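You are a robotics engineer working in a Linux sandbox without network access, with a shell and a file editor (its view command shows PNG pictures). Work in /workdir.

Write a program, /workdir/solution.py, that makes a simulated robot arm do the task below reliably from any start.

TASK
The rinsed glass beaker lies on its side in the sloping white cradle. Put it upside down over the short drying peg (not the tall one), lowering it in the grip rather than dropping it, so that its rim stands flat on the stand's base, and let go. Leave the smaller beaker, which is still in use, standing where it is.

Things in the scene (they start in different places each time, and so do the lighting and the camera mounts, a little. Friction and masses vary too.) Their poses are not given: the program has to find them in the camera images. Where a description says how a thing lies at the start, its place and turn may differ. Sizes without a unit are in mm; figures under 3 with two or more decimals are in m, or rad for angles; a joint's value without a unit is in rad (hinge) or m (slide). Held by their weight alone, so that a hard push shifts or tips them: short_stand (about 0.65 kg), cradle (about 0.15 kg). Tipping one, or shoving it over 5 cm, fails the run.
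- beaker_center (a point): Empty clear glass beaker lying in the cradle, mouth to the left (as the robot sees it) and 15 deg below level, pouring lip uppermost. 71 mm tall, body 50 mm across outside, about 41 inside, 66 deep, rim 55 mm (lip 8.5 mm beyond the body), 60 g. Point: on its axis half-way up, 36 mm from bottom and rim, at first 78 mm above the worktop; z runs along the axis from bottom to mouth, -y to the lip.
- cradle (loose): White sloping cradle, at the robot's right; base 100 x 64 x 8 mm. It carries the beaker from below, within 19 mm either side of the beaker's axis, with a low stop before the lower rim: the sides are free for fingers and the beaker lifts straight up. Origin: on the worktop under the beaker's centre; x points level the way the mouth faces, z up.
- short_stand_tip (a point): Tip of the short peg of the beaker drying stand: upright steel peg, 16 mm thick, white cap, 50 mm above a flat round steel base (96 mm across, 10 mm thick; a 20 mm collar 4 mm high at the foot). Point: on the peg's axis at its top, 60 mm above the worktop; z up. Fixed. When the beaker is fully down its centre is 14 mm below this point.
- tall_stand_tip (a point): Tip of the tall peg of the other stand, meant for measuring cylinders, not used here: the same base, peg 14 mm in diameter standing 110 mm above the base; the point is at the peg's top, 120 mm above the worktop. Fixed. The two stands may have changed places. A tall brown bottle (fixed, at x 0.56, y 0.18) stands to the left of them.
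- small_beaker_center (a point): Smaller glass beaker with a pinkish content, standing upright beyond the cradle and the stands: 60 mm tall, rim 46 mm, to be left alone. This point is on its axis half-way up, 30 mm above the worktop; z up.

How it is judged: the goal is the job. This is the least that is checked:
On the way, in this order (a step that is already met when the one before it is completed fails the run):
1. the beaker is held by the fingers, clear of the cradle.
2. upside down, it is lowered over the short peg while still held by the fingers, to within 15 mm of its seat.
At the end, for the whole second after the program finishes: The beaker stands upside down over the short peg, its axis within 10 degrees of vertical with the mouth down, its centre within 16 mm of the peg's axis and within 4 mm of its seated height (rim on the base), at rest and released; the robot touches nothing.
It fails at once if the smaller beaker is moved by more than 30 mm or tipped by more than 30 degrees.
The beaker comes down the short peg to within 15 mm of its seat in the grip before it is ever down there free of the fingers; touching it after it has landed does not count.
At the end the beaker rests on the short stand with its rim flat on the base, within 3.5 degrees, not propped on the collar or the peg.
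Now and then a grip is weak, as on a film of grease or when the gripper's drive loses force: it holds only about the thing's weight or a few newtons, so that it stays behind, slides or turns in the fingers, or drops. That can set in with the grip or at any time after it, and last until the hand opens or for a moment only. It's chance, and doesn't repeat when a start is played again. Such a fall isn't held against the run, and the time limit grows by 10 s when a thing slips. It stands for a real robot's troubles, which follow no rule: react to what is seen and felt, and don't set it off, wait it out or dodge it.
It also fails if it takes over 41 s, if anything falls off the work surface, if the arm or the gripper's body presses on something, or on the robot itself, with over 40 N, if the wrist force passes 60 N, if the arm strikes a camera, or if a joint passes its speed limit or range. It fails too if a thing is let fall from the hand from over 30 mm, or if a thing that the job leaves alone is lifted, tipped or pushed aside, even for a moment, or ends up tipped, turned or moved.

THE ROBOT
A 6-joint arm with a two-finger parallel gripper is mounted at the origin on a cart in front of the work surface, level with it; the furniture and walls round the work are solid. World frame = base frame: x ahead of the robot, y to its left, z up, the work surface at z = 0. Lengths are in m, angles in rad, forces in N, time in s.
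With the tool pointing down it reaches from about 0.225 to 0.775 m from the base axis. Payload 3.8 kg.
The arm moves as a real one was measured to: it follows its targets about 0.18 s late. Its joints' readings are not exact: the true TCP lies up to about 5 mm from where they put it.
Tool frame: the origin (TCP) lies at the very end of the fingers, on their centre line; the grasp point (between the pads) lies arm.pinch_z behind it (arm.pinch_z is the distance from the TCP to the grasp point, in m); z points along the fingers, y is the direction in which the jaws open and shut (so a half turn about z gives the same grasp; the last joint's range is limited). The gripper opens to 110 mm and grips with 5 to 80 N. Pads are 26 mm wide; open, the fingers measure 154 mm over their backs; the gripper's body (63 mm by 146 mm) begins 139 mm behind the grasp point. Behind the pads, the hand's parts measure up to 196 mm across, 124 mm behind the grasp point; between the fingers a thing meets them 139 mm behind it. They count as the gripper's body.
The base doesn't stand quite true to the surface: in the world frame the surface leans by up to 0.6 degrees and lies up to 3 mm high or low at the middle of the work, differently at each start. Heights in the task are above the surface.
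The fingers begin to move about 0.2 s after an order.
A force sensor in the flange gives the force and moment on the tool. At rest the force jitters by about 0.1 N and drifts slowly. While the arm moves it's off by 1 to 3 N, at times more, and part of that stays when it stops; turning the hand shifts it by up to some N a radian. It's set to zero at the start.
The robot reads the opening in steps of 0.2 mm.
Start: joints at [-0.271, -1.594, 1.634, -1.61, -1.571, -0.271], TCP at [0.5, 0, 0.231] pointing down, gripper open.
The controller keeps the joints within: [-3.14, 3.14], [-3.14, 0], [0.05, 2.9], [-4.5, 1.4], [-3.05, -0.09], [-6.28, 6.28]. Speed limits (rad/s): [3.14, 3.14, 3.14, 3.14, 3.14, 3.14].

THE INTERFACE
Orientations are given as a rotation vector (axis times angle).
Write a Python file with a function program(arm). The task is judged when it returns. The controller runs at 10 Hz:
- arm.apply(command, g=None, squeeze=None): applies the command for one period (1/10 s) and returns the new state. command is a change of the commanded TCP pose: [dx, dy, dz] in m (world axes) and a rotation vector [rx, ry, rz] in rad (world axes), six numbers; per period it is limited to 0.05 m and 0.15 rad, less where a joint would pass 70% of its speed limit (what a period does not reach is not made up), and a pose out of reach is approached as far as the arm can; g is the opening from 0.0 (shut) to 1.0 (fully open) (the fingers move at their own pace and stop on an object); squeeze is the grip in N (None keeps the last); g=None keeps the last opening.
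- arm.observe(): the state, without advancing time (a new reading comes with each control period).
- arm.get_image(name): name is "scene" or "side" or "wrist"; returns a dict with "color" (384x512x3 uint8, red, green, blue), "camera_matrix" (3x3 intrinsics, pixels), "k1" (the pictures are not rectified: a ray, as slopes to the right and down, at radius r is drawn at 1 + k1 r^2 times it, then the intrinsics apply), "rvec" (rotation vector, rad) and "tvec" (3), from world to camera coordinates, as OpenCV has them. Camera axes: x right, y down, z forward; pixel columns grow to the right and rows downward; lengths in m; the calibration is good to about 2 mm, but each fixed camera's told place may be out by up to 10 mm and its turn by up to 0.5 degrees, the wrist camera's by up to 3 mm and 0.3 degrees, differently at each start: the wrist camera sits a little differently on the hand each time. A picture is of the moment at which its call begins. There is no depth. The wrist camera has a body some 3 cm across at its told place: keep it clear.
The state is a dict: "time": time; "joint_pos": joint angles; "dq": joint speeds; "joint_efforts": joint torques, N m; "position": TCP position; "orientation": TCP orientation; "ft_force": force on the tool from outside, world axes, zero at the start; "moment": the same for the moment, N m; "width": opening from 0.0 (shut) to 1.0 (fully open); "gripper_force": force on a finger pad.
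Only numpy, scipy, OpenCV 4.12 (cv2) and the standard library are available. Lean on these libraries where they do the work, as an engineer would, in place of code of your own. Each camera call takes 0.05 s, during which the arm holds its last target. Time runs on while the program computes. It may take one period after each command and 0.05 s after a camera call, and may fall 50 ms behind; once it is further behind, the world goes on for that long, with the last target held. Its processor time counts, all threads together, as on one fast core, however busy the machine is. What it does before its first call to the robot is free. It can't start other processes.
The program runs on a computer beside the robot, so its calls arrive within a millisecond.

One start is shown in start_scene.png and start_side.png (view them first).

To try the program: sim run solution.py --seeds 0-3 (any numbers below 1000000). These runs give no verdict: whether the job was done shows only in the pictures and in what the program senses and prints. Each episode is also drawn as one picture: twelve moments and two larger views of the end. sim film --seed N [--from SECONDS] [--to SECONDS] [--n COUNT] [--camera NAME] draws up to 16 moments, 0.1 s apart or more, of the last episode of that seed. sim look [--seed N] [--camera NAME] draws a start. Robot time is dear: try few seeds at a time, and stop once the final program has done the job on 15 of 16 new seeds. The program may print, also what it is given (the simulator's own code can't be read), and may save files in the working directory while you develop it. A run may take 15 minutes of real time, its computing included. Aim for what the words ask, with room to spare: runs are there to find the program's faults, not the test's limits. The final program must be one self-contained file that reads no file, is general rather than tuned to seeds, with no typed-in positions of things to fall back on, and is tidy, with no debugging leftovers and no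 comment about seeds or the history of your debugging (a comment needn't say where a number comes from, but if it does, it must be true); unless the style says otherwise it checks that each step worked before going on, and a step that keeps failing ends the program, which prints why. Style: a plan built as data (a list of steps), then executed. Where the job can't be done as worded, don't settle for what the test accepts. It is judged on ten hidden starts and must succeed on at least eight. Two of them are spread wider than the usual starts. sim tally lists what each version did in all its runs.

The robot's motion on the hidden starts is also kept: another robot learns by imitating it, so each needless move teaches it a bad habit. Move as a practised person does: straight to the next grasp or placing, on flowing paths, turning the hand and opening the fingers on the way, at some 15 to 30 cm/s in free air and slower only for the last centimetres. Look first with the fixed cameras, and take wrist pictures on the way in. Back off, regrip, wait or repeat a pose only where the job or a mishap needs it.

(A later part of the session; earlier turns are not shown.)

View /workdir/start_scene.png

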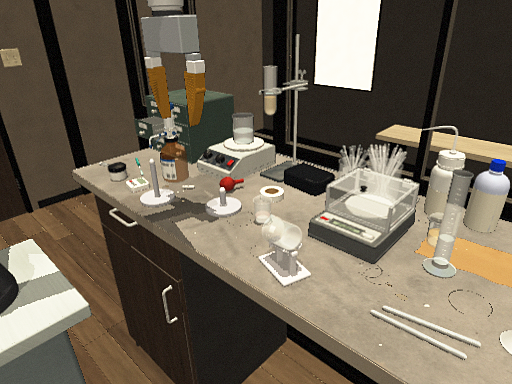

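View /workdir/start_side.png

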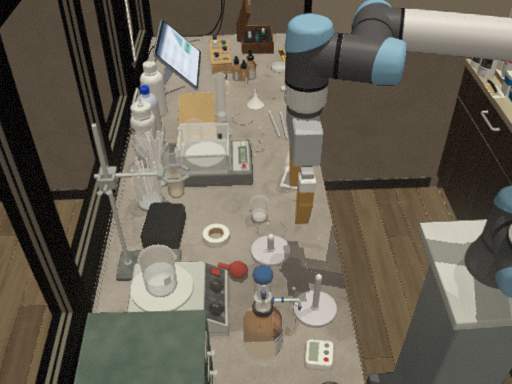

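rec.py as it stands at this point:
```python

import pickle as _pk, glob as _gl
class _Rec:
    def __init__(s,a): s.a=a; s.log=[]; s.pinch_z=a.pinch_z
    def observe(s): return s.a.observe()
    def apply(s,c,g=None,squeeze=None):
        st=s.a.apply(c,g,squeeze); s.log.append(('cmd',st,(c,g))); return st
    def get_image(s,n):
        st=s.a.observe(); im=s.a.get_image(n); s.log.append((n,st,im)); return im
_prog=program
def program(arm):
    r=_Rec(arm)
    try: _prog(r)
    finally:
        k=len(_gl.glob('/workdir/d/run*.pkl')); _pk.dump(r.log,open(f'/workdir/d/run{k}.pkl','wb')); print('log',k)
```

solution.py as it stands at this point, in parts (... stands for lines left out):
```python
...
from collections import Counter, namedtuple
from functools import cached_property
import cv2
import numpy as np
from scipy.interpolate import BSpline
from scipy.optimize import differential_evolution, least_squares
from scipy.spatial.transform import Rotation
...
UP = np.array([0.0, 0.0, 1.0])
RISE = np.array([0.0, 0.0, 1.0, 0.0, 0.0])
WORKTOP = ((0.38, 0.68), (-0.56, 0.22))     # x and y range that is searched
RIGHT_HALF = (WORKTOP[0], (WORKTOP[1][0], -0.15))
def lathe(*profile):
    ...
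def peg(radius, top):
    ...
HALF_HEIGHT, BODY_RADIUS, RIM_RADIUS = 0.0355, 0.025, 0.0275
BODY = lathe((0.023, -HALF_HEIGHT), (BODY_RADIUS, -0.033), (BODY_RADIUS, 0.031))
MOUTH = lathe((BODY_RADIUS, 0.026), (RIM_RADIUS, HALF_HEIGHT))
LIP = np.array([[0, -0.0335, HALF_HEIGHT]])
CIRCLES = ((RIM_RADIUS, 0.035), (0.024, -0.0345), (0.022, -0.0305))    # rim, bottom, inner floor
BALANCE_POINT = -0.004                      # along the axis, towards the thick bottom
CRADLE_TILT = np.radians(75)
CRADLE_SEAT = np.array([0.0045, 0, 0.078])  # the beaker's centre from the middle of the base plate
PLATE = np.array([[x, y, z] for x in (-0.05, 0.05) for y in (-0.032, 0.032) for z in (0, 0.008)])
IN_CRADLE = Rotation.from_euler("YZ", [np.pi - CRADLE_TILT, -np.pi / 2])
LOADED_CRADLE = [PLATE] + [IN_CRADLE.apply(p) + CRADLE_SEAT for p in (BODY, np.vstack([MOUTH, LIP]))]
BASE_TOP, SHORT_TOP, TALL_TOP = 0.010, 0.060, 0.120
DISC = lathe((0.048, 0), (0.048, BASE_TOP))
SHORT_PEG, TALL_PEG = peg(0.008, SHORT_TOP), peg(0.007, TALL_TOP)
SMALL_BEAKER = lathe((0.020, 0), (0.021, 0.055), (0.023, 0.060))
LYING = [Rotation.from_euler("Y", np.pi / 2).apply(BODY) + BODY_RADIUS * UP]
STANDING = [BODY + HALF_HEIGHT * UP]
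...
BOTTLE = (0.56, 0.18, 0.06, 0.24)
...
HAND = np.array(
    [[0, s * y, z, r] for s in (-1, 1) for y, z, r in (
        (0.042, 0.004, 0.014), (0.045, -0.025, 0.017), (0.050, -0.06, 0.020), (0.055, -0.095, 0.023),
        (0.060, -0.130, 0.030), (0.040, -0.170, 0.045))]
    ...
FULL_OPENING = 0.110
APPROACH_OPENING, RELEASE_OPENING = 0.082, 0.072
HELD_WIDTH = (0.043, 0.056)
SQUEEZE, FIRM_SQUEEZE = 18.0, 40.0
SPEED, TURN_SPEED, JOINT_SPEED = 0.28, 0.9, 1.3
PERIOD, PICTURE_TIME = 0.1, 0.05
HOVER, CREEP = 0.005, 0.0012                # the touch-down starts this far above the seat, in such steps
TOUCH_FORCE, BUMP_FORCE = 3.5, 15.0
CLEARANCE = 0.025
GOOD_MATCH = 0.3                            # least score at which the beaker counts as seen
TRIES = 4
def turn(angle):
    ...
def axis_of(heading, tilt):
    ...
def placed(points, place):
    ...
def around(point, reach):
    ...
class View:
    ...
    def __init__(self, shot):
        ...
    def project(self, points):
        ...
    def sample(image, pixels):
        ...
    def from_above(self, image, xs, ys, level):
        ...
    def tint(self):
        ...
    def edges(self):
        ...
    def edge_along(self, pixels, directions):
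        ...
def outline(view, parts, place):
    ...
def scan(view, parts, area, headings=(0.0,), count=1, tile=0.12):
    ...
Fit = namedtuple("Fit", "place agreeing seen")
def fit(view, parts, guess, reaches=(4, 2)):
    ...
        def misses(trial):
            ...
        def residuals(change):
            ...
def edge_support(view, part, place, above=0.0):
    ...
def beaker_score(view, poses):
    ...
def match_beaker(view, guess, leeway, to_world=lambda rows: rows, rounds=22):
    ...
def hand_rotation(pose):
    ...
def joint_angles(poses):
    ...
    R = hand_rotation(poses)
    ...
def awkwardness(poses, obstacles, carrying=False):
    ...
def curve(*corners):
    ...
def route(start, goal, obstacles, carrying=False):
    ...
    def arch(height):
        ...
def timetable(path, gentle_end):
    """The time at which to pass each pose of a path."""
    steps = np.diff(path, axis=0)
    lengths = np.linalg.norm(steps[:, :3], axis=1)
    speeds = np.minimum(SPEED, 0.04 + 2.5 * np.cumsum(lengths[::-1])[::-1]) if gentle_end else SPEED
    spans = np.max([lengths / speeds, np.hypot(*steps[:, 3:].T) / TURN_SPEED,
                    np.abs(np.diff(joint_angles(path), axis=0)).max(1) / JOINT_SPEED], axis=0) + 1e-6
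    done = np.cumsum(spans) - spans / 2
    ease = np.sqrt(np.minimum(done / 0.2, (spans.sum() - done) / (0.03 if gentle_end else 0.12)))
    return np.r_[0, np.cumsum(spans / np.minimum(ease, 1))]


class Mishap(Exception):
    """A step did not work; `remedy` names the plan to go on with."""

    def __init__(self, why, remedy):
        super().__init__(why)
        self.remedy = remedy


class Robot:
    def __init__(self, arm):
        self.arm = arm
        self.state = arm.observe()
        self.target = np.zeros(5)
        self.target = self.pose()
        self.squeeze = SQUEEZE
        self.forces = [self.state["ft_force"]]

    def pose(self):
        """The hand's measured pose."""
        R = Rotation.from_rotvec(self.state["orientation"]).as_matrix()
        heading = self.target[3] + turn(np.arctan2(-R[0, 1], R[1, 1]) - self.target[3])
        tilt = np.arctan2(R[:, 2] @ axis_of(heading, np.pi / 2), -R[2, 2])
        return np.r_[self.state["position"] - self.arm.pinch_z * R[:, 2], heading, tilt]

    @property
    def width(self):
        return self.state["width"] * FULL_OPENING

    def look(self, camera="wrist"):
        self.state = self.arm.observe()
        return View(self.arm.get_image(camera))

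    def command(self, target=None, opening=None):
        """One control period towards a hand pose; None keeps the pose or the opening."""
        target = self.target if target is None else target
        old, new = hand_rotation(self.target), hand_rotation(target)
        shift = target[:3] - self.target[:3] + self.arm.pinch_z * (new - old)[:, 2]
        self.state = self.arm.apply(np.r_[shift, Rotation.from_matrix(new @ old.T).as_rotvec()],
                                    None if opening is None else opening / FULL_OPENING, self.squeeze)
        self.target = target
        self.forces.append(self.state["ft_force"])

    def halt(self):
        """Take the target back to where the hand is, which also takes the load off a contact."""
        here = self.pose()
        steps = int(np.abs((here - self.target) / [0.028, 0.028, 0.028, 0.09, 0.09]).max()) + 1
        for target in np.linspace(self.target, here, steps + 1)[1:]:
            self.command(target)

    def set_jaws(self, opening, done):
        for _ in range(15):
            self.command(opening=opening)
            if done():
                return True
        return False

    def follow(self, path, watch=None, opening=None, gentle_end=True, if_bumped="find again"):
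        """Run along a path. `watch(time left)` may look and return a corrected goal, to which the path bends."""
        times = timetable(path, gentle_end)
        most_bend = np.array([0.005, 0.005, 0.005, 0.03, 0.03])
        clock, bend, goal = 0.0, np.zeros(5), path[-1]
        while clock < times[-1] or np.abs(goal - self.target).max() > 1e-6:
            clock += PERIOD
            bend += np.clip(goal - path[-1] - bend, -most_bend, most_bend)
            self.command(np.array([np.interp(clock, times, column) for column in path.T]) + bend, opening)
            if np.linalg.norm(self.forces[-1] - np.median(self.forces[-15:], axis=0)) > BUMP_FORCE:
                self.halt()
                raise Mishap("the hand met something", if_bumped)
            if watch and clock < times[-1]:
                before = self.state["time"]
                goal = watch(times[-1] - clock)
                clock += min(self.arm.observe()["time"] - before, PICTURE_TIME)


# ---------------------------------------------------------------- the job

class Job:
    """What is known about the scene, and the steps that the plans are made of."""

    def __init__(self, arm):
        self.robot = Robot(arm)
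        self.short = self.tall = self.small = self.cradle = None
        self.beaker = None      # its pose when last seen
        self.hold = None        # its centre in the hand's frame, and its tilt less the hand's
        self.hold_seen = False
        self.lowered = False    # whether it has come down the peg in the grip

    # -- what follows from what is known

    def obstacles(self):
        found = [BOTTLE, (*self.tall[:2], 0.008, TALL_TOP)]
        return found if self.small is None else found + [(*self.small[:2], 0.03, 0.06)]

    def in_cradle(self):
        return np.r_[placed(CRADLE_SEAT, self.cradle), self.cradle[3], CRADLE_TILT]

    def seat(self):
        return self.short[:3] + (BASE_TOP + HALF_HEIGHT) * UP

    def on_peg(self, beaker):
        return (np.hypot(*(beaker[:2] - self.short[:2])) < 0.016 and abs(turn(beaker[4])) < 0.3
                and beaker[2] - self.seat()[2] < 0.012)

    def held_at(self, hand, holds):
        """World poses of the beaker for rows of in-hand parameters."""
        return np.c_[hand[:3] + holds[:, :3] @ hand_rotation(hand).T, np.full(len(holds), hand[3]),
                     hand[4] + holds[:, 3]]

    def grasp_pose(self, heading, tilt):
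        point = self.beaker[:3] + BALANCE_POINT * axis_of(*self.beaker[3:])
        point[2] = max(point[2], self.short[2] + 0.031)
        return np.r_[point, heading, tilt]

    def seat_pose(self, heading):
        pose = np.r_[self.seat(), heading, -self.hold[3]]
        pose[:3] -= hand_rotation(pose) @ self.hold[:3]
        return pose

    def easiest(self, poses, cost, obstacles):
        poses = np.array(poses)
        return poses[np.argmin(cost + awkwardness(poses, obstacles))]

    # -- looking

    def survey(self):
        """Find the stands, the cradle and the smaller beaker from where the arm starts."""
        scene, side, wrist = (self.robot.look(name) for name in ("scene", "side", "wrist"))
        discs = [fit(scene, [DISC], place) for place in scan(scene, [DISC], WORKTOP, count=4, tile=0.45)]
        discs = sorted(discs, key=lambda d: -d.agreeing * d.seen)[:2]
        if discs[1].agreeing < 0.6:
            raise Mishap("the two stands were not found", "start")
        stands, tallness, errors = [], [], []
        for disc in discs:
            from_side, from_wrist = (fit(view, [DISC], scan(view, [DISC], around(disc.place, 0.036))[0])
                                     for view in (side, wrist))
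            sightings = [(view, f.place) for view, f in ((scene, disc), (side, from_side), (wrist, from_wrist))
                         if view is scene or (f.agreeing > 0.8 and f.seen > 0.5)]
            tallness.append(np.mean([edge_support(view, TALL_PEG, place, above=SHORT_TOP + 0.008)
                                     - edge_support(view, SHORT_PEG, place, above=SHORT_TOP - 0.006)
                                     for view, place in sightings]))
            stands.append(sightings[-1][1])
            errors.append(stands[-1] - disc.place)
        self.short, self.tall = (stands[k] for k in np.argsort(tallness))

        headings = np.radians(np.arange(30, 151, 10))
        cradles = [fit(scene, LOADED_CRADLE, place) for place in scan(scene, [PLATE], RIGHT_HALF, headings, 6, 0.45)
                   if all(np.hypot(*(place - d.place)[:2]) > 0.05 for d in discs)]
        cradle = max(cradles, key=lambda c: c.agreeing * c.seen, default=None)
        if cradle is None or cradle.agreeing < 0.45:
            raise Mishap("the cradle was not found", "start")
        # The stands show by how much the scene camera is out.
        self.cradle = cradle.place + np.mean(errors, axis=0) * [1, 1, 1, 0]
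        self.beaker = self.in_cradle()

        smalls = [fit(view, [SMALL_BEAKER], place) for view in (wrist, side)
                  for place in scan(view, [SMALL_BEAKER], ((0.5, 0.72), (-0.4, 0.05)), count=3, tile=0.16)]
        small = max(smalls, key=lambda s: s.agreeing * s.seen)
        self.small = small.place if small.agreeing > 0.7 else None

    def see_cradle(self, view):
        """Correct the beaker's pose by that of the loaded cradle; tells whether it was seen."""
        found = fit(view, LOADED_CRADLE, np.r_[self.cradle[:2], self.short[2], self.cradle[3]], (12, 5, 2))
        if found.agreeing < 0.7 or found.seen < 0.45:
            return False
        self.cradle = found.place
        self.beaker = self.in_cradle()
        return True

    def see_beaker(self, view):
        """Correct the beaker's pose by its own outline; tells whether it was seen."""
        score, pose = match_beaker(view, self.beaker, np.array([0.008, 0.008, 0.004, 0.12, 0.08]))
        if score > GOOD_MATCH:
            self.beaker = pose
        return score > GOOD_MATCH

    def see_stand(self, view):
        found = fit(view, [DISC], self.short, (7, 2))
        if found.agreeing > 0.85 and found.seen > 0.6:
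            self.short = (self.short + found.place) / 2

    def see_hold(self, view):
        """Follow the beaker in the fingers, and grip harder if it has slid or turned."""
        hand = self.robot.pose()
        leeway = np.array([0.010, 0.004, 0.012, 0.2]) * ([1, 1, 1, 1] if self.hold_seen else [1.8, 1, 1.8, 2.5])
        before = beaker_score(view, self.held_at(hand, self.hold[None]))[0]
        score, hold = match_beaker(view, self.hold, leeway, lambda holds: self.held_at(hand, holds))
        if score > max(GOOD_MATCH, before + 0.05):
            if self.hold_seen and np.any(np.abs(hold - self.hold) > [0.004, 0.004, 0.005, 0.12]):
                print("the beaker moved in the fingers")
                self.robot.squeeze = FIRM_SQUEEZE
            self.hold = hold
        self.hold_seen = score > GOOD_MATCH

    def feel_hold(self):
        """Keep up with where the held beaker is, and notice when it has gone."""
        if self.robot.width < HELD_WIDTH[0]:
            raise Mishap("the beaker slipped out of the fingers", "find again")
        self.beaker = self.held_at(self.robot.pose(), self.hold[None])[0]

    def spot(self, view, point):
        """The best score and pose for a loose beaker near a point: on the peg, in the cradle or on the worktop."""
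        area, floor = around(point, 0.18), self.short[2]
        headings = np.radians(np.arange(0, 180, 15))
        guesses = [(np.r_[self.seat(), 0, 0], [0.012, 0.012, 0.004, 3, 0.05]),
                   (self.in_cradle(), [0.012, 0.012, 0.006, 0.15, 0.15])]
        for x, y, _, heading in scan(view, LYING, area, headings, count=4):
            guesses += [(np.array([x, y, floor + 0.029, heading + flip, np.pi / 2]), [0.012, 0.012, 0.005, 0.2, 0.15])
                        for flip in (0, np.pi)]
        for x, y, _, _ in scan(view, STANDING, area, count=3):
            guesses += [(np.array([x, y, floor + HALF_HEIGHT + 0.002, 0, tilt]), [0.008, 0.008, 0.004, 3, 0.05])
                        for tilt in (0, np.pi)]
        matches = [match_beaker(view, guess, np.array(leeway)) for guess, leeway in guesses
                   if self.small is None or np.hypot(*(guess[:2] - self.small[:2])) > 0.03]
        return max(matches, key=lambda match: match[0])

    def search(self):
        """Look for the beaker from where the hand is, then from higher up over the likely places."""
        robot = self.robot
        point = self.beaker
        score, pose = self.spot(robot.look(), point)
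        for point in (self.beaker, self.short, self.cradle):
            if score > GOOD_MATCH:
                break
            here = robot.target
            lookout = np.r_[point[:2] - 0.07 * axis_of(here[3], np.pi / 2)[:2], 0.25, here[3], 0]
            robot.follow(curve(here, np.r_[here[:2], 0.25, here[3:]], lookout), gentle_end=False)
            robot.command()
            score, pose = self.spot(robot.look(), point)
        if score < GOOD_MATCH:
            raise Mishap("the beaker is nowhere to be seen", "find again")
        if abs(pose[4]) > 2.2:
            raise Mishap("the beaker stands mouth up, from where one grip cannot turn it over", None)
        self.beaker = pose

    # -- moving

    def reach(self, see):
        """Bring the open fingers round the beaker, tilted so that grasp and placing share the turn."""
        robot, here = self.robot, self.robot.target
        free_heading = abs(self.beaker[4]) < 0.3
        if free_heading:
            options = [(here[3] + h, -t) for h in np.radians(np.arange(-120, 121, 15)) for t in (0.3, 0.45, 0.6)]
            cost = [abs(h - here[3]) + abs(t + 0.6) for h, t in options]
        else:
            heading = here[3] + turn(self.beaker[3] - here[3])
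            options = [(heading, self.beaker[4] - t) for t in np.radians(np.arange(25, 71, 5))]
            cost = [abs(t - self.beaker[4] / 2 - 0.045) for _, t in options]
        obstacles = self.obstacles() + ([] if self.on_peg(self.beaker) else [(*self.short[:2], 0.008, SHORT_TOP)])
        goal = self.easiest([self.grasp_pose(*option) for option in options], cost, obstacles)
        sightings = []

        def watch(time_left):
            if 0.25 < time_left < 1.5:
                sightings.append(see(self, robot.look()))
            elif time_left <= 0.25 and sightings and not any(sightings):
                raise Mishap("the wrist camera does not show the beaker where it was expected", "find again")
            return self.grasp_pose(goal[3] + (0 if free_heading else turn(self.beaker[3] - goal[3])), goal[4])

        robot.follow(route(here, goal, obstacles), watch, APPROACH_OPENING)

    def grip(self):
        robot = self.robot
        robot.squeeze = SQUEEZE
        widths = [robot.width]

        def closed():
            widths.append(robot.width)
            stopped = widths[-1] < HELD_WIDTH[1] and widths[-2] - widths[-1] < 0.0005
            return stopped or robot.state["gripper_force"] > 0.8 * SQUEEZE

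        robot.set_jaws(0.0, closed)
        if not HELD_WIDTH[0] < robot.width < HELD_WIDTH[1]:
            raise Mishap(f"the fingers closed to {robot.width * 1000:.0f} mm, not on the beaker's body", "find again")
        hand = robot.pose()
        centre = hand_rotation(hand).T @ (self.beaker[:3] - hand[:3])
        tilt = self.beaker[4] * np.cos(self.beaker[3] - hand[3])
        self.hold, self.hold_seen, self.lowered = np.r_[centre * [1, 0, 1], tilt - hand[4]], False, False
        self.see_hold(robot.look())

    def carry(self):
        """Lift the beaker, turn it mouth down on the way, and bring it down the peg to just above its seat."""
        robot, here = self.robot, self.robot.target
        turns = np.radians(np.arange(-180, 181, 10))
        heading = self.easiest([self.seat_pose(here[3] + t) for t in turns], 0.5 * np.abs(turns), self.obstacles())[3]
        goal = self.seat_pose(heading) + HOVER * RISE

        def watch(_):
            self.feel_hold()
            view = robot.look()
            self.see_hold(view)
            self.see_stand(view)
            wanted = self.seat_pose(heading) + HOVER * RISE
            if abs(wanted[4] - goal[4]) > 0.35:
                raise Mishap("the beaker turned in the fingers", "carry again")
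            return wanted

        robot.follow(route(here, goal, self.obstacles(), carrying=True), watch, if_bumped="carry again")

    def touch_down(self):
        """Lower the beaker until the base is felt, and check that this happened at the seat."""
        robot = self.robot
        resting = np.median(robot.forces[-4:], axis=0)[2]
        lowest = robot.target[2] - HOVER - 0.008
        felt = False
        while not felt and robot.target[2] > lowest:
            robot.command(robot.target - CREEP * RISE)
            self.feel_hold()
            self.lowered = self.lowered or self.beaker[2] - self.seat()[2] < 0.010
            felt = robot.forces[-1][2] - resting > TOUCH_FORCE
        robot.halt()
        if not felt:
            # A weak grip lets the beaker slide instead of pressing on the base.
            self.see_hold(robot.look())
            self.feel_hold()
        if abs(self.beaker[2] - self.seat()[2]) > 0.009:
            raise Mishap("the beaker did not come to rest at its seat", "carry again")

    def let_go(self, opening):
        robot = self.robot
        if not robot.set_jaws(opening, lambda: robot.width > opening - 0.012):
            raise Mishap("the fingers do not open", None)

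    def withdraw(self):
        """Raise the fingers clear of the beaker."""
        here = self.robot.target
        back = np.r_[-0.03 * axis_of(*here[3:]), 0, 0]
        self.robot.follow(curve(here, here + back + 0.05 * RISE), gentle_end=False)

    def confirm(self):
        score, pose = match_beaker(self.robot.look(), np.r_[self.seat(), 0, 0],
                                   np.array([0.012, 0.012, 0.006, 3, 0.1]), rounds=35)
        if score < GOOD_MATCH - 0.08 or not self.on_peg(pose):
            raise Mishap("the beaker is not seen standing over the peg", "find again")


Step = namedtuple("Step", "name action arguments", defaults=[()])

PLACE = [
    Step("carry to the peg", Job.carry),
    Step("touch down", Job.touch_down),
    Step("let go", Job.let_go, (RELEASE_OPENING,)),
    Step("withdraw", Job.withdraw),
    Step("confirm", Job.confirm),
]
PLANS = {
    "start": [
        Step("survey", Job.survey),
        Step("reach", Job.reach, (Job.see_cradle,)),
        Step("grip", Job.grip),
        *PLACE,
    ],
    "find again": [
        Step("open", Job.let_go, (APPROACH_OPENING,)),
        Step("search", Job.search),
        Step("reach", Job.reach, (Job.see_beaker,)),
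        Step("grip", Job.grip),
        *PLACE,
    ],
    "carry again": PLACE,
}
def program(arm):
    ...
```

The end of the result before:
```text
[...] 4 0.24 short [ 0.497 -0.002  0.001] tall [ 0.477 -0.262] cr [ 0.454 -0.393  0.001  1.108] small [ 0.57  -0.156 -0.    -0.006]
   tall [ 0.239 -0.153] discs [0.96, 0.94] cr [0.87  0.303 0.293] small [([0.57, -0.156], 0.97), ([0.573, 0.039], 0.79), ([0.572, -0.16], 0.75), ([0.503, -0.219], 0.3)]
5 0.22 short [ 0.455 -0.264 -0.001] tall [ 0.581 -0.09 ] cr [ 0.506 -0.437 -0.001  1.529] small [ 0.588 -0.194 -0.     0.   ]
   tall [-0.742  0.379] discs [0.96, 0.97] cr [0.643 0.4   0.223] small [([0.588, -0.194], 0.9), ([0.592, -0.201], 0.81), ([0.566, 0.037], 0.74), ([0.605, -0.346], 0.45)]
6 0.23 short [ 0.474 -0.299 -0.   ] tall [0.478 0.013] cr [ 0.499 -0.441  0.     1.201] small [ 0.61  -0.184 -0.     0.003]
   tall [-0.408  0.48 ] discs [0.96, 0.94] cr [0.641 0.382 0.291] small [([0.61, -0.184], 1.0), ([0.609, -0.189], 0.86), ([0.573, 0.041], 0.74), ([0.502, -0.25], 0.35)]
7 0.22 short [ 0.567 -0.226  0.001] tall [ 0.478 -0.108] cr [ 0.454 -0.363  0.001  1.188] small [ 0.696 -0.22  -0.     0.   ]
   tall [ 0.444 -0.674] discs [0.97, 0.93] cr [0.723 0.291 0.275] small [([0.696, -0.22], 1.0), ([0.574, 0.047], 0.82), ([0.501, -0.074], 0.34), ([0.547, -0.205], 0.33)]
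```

```bash
cd /workdir; sed -i 's/((0.5, 0.72), (-0.4, 0.05))/((0.5, 0.78), (-0.4, 0.0))/' solution.py
cat > dbg.py <<'E'

np.set_printoptions(precision=4,suppress=True,linewidth=200)
import time as _t
_T=[]
def _wrap(name,info):
    f=getattr(Job,name)
    def g(self,*a):
        t=_t.process_time()
        r=f(self,*a); _T.append(f"{self.robot.state['time']:.2f} {name} {_t.process_time()-t:.3f} {info(self,r)}"); return r
    setattr(Job,name,g); return f,g
_mb=match_beaker; _last=[0]
def match_beaker(*a,**k):
    r=_mb(*a,**k); _last[0]=r; return r
_m=dict([
_wrap('see_cradle',lambda s,r:(r,s.cradle)),
_wrap('see_beaker',lambda s,r:(r,s.beaker,round(_last[0][0],2))),
_wrap('see_hold',lambda s,r:(s.hold,round(float(_last[0][0]),2),round(s.robot.width,4),round(s.robot.state['gripper_force'],1),s.robot.forces[-1].round(1))),
_wrap('see_stand',lambda s,r:s.short[:3]),
_wrap('spot',lambda s,r:r),
_wrap('survey',lambda s,r:(s.short,s.tall,s.cradle,s.small)),
_wrap('reach',lambda s,r:s.robot.target),
_wrap('carry',lambda s,r:s.robot.target),
_wrap('touch_down',lambda s,r:(s.beaker[:3]-s.seat(),np.array(s.robot.forces[-9:])[:,2].round(1))),
_wrap('confirm',lambda s,r:(round(float(_last[0][0]),2),_last[0][1]-np.r_[s.seat(),0,0])),
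])
for _k in PLANS: PLANS[_k]=[Step(s.name,_m.get(s.action,s.action),tuple(_m.get(a,a) for a in s.arguments)) for s in PLANS[_k]]
_p0=program
def program(arm):
    try: _p0(arm)
    finally:
        import glob
        k=len(glob.glob('/workdir/d/run*.pkl')); open(f'/workdir/d/run{k}.txt','w').write('\n'.join(_T)+'\n')
        H=[l for l in _T if 'see_hold' in l]
        for l in _T:
            if 'see_' not in l or (H and l in (H[0],H[-1])): print(l.replace('array','').replace('np.float64',''))
E
cat solution.py dbg.py rec.py > dev.py; sim run dev.py --seeds 0-2; cat d/run1.txt
```

```text
seed 0: ran (9.5 s, 0.1 s of it while the program computed)
  peaks (forces smoothed over 0.04 s; joint_speed as a share of its limit): {'wrist_N': 12.14, 'joint_speed': 0.43}
  printed:
    the beaker moved in the fingers
    the beaker moved in the fingers
    the beaker stands upside down over the short peg
    0.10 survey 0.314 (([ 0.446 ,  0.1034,  0.0021, -0.0012]), ([ 0.4759, -0.1263,  0.0014, -0.0082]), ([ 0.5223, -0.3527,  0.0018,  1.5189]), ([ 0.5727, -0.2308, -0.0003,  0.0123]))
    3.15 reach 0.282 [ 0.5265 -0.3416  0.0818  1.5477  0.6981]
    3.55 see_hold 0.080 (([-0.002 , -0.001 ,  0.0055,  0.6349]), 0.38, 0.0475, 18.0, ([-6.3, -3.5,  1. ]))
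    6.40 see_hold 0.060 (([-0.0019, -0.0009,  0.0078,  0.622 ]), 0.51, 0.0471, 40.0, ([-4.9, -8.4, -1.4]))
    6.55 carry 1.486 [ 0.4477  0.1033  0.0624  2.4204 -0.622 ]
    7.25 touch_down 0.011 (([ 0.0003, -0.0002,  0.0003]), ([-1.4, -1.6, -1.5, -1. , -1.1, -0.7, -0.2,  7. , 12. ]))
    8.15 confirm 0.074 (0.56, ([-0.0007,  0.0002,  0.0012, -0.5102, -0.0094]))
    log 2
seed 1: ran (8.79 s, 0.09 s of it while the program computed)
  peaks (forces smoothed over 0.04 s; joint_speed as a share of its limit): {'wrist_N': 16.2, 'joint_speed': 0.49}
  printed:
    the beaker stands upside down over the short peg
    0.10 survey 0.290 (([ 0.4935, -0.0696,  0.001 , -0.0119]), ([ 0.4689,  0.0873,  0.0011, -0.0174]), ([ 0.4979, -0.2705,  0.0005,  1.1005]), ([ 0.6186, -0.2304, -0.    , -0.    ]))
    2.79 reach 0.317 [ 0.4944 -0.2748  0.0809  1.1208  0.6981]
    3.19 see_hold 0.072 (([-0.0023,  0.002 ,  0.0087,  0.6053]), 0.43, 0.0475, 18.0, ([1. , 1.7, 1.2]))
    5.59 see_hold 0.048 (([-0.0023,  0.002 ,  0.0087,  0.6053]), 0.53, 0.0475, 18.0, ([ 1.9,  4.4, -2.2]))
    5.74 carry 1.214 [ 0.4943 -0.0706  0.0593  0.9463 -0.6053]
    6.54 touch_down 0.013 (([ 0.0001, -0.0002, -0.001 ]), ([-2. , -2.2, -2.1, -1.8, -2. , -1.7, -1.5,  9.1, 15.6]))
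    7.44 confirm 0.061 (0.52, ([ 0.0003,  0.0002, -0.0002, -0.069 , -0.0244]))
    log 1
seed 2: ran (10.28 s, 0.08 s of it while the program computed)
  peaks (forces smoothed over 0.04 s; joint_speed as a share of its limit): {'wrist_N': 23.68, 'joint_speed': 0.46}
  printed:
    the beaker stands upside down over the short peg
    0.10 survey 0.287 (([ 0.4712,  0.0707,  0.001 , -0.0142]), ([ 0.53  , -0.108 ,  0.0004, -0.009 ]), ([ 0.4816, -0.4158, -0.0006,  1.1611]), ([ 0.6161, -0.158 , -0.0001,  0.0106]))
    2.93 reach 0.281 [ 0.4849 -0.4128  0.0778  1.197   0.6981]
    3.33 see_hold 0.056 (([-0.0012, -0.0006,  0.0082,  0.6368]), 0.4, 0.0475, 18.0, ([-0.6,  0.7,  1.6]))
    7.08 see_hold 0.040 (([-0.0016, -0.0004,  0.0095,  0.6137]), 0.54, 0.0475, 18.0, ([-1.1, -0.9, -1.1]))
    7.23 carry 1.874 [ 0.4729  0.0711  0.0593 -0.8974 -0.6137]
    8.03 touch_down 0.013 (([ 0.    ,  0.0001, -0.0009]), ([-1.4, -1.6, -0.9, -1. , -1.2, -1.4,  1.2, 16.1, 24.5]))
    8.93 confirm 0.090 (0.51, ([-0.0006,  0.0005, -0.0007, -1.8075,  0.0266]))
    log 3
seed 0 drawn, picture: /workdir/pics/film_13_0.png
seed 1 drawn, picture: /workdir/pics/film_13_1.png
seed 2 drawn, picture: /workdir/pics/film_13_2.png
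3 run
0.10 survey 0.290 (array([ 0.4935, -0.0696,  0.001 , -0.0119]), array([ 0.4689,  0.0873,  0.0011, -0.0174]), array([ 0.4979, -0.2705,  0.0005,  1.1005]), array([ 0.6186, -0.2304, -0.    , -0.    ]))
1.24 see_cradle 0.027 (False, array([ 0.4979, -0.2705,  0.0005,  1.1005]))
1.39 see_cradle 0.024 (False, array([ 0.4979, -0.2705,  0.0005,  1.1005]))
1.54 see_cradle 0.020 (True, array([ 0.4958, -0.2726,  0.0002,  1.1257]))
1.69 see_cradle 0.031 (True, array([ 0.4954, -0.2731, -0.0003,  1.1293]))
1.84 see_cradle 0.016 (True, array([ 0.4948, -0.2748,  0.0007,  1.1174]))
1.99 see_cradle 0.020 (True, array([ 0.4946, -0.2744,  0.0027,  1.1153]))
2.14 see_cradle 0.020 (True, array([ 0.4943, -0.2754,  0.0028,  1.1116]))
2.29 see_cradle 0.020 (True, array([ 0.4942, -0.2754,  0.0023,  1.1185]))
2.44 see_cradle 0.018 (True, array([ 0.4941, -0.2753,  0.0019,  1.1208]))
2.79 reach 0.317 [ 0.4944 -0.2748  0.0809  1.1208  0.6981]
3.19 see_hold 0.072 (array([-0.0023,  0.002 ,  0.0087,  0.6053]), 0.43, 0.0475, 18.0, array([1. , 1.7, 1.2]))
3.34 see_hold 0.058 (array([-0.0023,  0.002 ,  0.0087,  0.6053]), 0.45, 0.0475, 18.0, array([ 0.2,  2. , -0.5]))
3.34 see_stand 0.014 [ 0.4921 -0.0709 -0.0002]
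3.49 see_hold 0.060 (array([-0.0023,  0.002 ,  0.0087,  0.6053]), 0.44, 0.0475, 18.0, array([ 0.8,  1.4, -2.7]))
3.49 see_stand 0.012 [ 0.4914 -0.0712 -0.0011]
3.64 see_hold 0.052 (array([-0.0023,  0.002 ,  0.0087,  0.6053]), 0.43, 0.0475, 18.0, array([ 0.8, -0.3, -4.1]))
3.64 see_stand 0.012 [ 0.4911 -0.0714 -0.0016]
3.79 see_hold 0.061 (array([-0.0023,  0.002 ,  0.0087,  0.6053]), 0.46, 0.0475, 18.0, array([ 0.7, -0.5, -0.5]))
3.79 see_stand 0.008 [ 0.4909 -0.0716 -0.0018]
3.94 see_hold 0.051 (array([-0.0023,  0.002 ,  0.0087,  0.6053]), 0.48, 0.0475, 18.0, array([-0.6, -0.1, -1.2]))
3.94 see_stand 0.008 [ 0.4908 -0.0718 -0.0019]
4.09 see_hold 0.060 (array([-0.0023,  0.002 ,  0.0087,  0.6053]), 0.49, 0.0475, 18.0, array([ 0.7,  0.9, -0.3]))
4.09 see_stand 0.008 [ 0.4908 -0.0721 -0.0017]
4.24 see_hold 0.068 (array([-0.0023,  0.002 ,  0.0087,  0.6053]), 0.46, 0.0475, 18.0, array([ 0.8,  1.2, -0.1]))
4.24 see_stand 0.012 [ 0.4908 -0.0723 -0.0013]
4.39 see_hold 0.044 (array([-0.0023,  0.002 ,  0.0087,  0.6053]), 0.53, 0.0475, 18.0, array([0.7, 1.3, 1.1]))
4.39 see_stand 0.008 [ 0.491  -0.0726 -0.0006]
4.54 see_hold 0.044 (array([-0.0023,  0.002 ,  0.0087,  0.6053]), 0.53, 0.0475, 18.0, array([1.7, 2. , 0.5]))
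4.54 see_stand 0.012 [ 0.4911 -0.0726  0.    ]
4.69 see_hold 0.065 (array([-0.0023,  0.002 ,  0.0087,  0.6053]), 0.55, 0.0475, 18.0, array([ 2.1,  1.2, -0.9]))
4.69 see_stand 0.008 [ 0.4912 -0.0723  0.0005]
4.84 see_hold 0.055 (array([-0.0023,  0.002 ,  0.0087,  0.6053]), 0.55, 0.0475, 18.0, array([ 2. ,  2.6, -0.1]))
4.84 see_stand 0.012 [ 0.4913 -0.072   0.0007]
4.99 see_hold 0.064 (array([-0.0023,  0.002 ,  0.0087,  0.6053]), 0.57, 0.0475, 18.0, array([1.2, 2.3, 1.2]))
4.99 see_stand 0.012 [ 0.4912 -0.0717  0.0008]
5.14 see_hold 0.063 (array([-0.0023,  0.002 ,  0.0087,  0.6053]), 0.6, 0.0475, 18.0, array([3.2, 5.2, 0.4]))
5.14 see_stand 0.016 [ 0.4911 -0.0717  0.0007]
5.29 see_hold 0.064 (array([-0.0023,  0.002 ,  0.0087,  0.6053]), 0.56, 0.0475, 18.0, array([ 1.6,  3.8, -1.8]))
5.29 see_stand 0.008 [ 0.491  -0.0717  0.0006]
5.44 see_hold 0.052 (array([-0.0023,  0.002 ,  0.0087,  0.6053]), 0.54, 0.0475, 18.0, array([ 2.3,  3.9, -2. ]))
5.44 see_stand 0.008 [ 0.4909 -0.0718  0.0004]
5.59 see_hold 0.048 (array([-0.0023,  0.002 ,  0.0087,  0.6053]), 0.53, 0.0475, 18.0, array([ 1.9,  4.4, -2.2]))
5.59 see_stand 0.008 [ 0.4909 -0.0718  0.0003]
5.74 carry 1.214 [ 0.4943 -0.0706  0.0593  0.9463 -0.6053]
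6.54 touch_down 0.013 (array([ 0.0001, -0.0002, -0.001 ]), array([-2. , -2.2, -2.1, -1.8, -2. , -1.7, -1.5,  9.1, 15.6]))
7.44 confirm 0.061 (0.52, array([ 0.0003,  0.0002, -0.0002, -0.069 , -0.0244]))
```

View /workdir/pics/film_13_2.png

View /workdir/pics/film_13_0.png

```bash
cd /workdir; grep -v see_stand d/run2.txt | sed 's/array//g'
```

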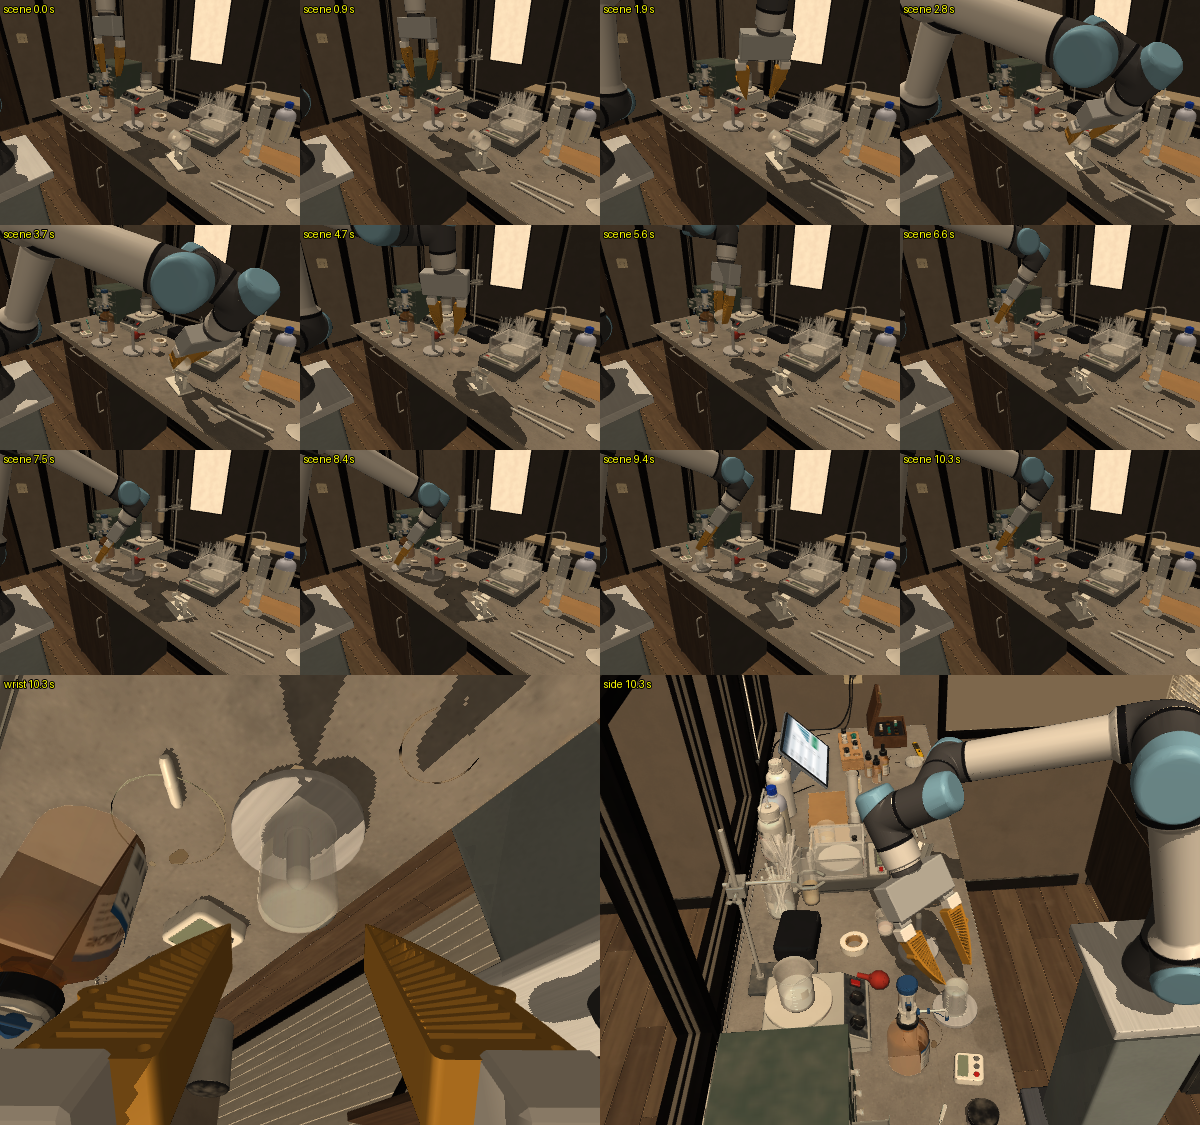

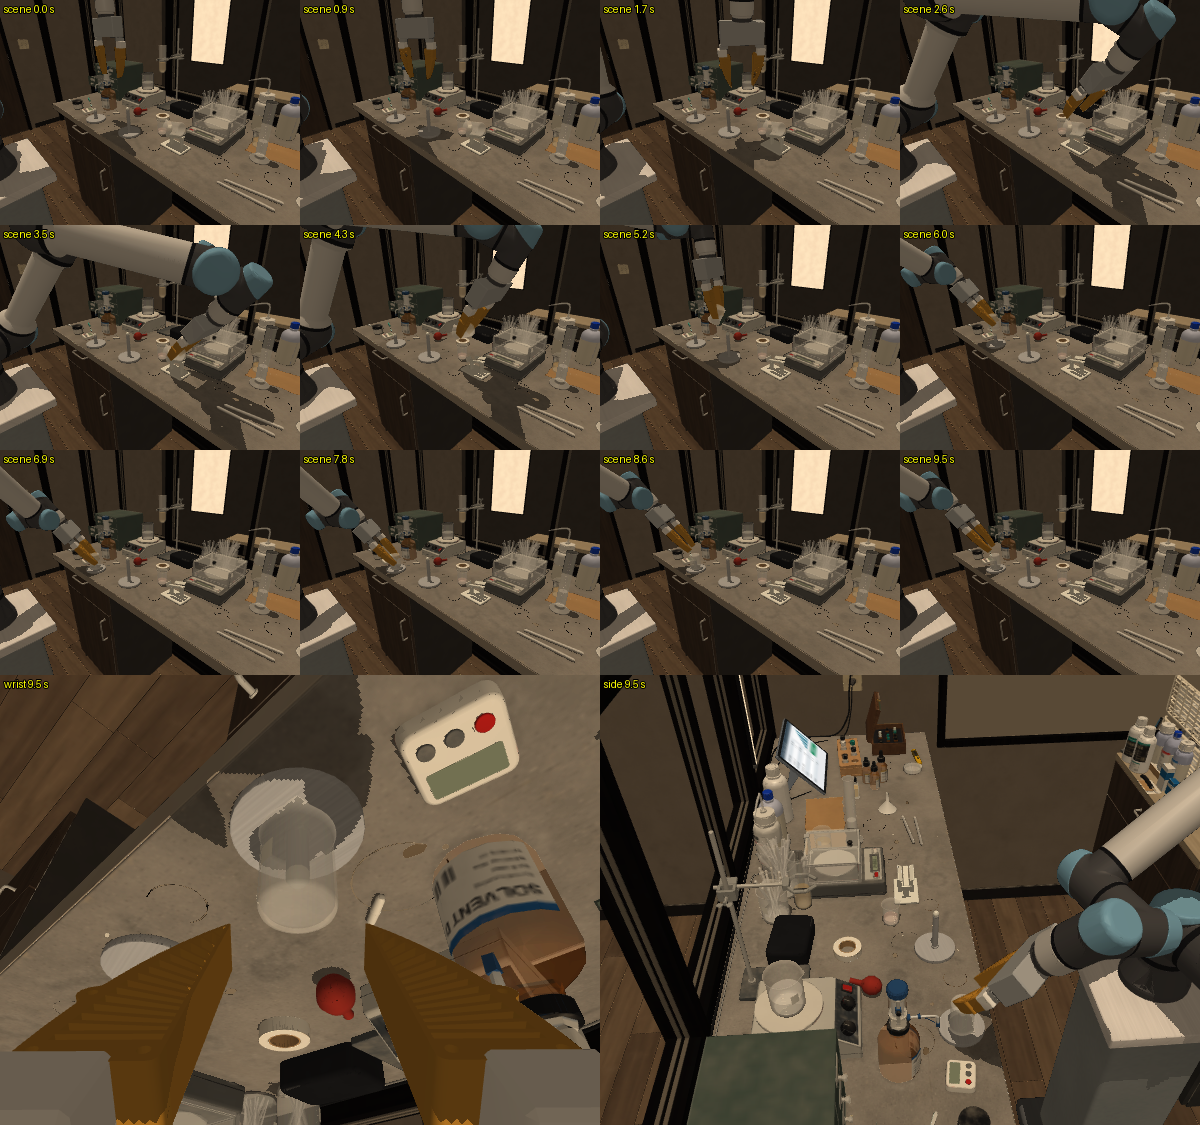

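```text
0.10 survey 0.314 (([ 0.446 ,  0.1034,  0.0021, -0.0012]), ([ 0.4759, -0.1263,  0.0014, -0.0082]), ([ 0.5223, -0.3527,  0.0018,  1.5189]), ([ 0.5727, -0.2308, -0.0003,  0.0123]))
1.65 see_cradle 0.028 (True, ([ 0.5257, -0.3421,  0.0019,  1.5571]))
1.80 see_cradle 0.020 (True, ([ 0.5257, -0.3422,  0.0015,  1.5466]))
1.95 see_cradle 0.012 (True, ([ 0.5268, -0.342 ,  0.0029,  1.537 ]))
2.10 see_cradle 0.020 (True, ([ 0.527 , -0.3419,  0.0028,  1.5352]))
2.25 see_cradle 0.020 (True, ([ 0.5268, -0.3417,  0.0032,  1.5354]))
2.40 see_cradle 0.016 (True, ([ 0.5268, -0.3419,  0.0032,  1.5429]))
2.55 see_cradle 0.023 (True, ([ 0.5266, -0.3422,  0.0034,  1.5467]))
2.70 see_cradle 0.024 (True, ([ 0.5265, -0.3422,  0.0028,  1.5477]))
3.15 reach 0.282 [ 0.5265 -0.3416  0.0818  1.5477  0.6981]
3.55 see_hold 0.080 (([-0.002 , -0.001 ,  0.0055,  0.6349]), 0.38, 0.0475, 18.0, ([-6.3, -3.5,  1. ]))
3.70 see_hold 0.056 (([-0.002 , -0.001 ,  0.0055,  0.6349]), 0.4, 0.0475, 18.0, ([-6.4, -3.5, -0.4]))
3.85 see_hold 0.060 (([-0.002 , -0.001 ,  0.0055,  0.6349]), 0.4, 0.0475, 18.0, ([-5.9, -4.4, -1.7]))
4.00 see_hold 0.071 (([-0.002 , -0.001 ,  0.0055,  0.6349]), 0.36, 0.0475, 18.0, ([-6.9, -5. , -2.8]))
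4.15 see_hold 0.052 (([-0.002 , -0.001 ,  0.0055,  0.6349]), 0.36, 0.0475, 18.0, ([-5.9, -7.4, -1.7]))
4.30 see_hold 0.063 (([-0.0025, -0.0008,  0.0072,  0.6072]), 0.38, 0.0475, 18.0, ([-5.5, -7.3,  0.1]))
4.45 see_hold 0.060 (([0.005 , 0.0009, 0.0179, 0.7115]), 0.37, 0.0475, 18.0, ([-5.4, -5.8, -1. ]))
4.60 see_hold 0.064 (([-0.0019, -0.0009,  0.0078,  0.622 ]), 0.42, 0.0471, 40.0, ([-4.8, -7.3, -0.7]))
4.75 see_hold 0.058 (([-0.0019, -0.0009,  0.0078,  0.622 ]), 0.44, 0.0471, 40.0, ([-6.8, -7.5,  0.8]))
4.90 see_hold 0.059 (([-0.0019, -0.0009,  0.0078,  0.622 ]), 0.45, 0.0471, 40.0, ([-5.1, -8.6, -0.3]))
5.05 see_hold 0.060 (([-0.0019, -0.0009,  0.0078,  0.622 ]), 0.49, 0.0471, 40.0, ([-5.6, -8.5, -0.9]))
5.20 see_hold 0.055 (([-0.0019, -0.0009,  0.0078,  0.622 ]), 0.53, 0.0471, 40.0, ([-5.2, -9.4, -1.6]))
5.35 see_hold 0.076 (([-0.0019, -0.0009,  0.0078,  0.622 ]), 0.51, 0.0471, 40.0, ([-4.9, -8.6,  0.8]))
5.50 see_hold 0.066 (([-0.0019, -0.0009,  0.0078,  0.622 ]), 0.52, 0.0471, 40.0, ([-5.9, -9.5, -0.1]))
5.65 see_hold 0.051 (([-0.0019, -0.0009,  0.0078,  0.622 ]), 0.53, 0.0471, 40.0, ([-5.8, -9.1,  1.2]))
5.80 see_hold 0.059 (([-0.0019, -0.0009,  0.0078,  0.622 ]), 0.52, 0.0471, 40.0, ([-5.4, -7.2,  1.6]))
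5.95 see_hold 0.060 (([-0.0019, -0.0009,  0.0078,  0.622 ]), 0.51, 0.0471, 40.0, ([-4.5, -6.9,  0.1]))
6.10 see_hold 0.056 (([-0.0019, -0.0009,  0.0078,  0.622 ]), 0.53, 0.0471, 40.0, ([-4.8, -7.2, -0.6]))
6.25 see_hold 0.040 (([-0.0019, -0.0009,  0.0078,  0.622 ]), 0.53, 0.0471, 40.0, ([-5.5, -8.2, -1. ]))
6.40 see_hold 0.060 (([-0.0019, -0.0009,  0.0078,  0.622 ]), 0.51, 0.0471, 40.0, ([-4.9, -8.4, -1.4]))
6.55 carry 1.486 [ 0.4477  0.1033  0.0624  2.4204 -0.622 ]
7.25 touch_down 0.011 (([ 0.0003, -0.0002,  0.0003]), ([-1.4, -1.6, -1.5, -1. , -1.1, -0.7, -0.2,  7. , 12. ]))
8.15 confirm 0.074 (0.56, ([-0.0007,  0.0002,  0.0012, -0.5102, -0.0094]))
```

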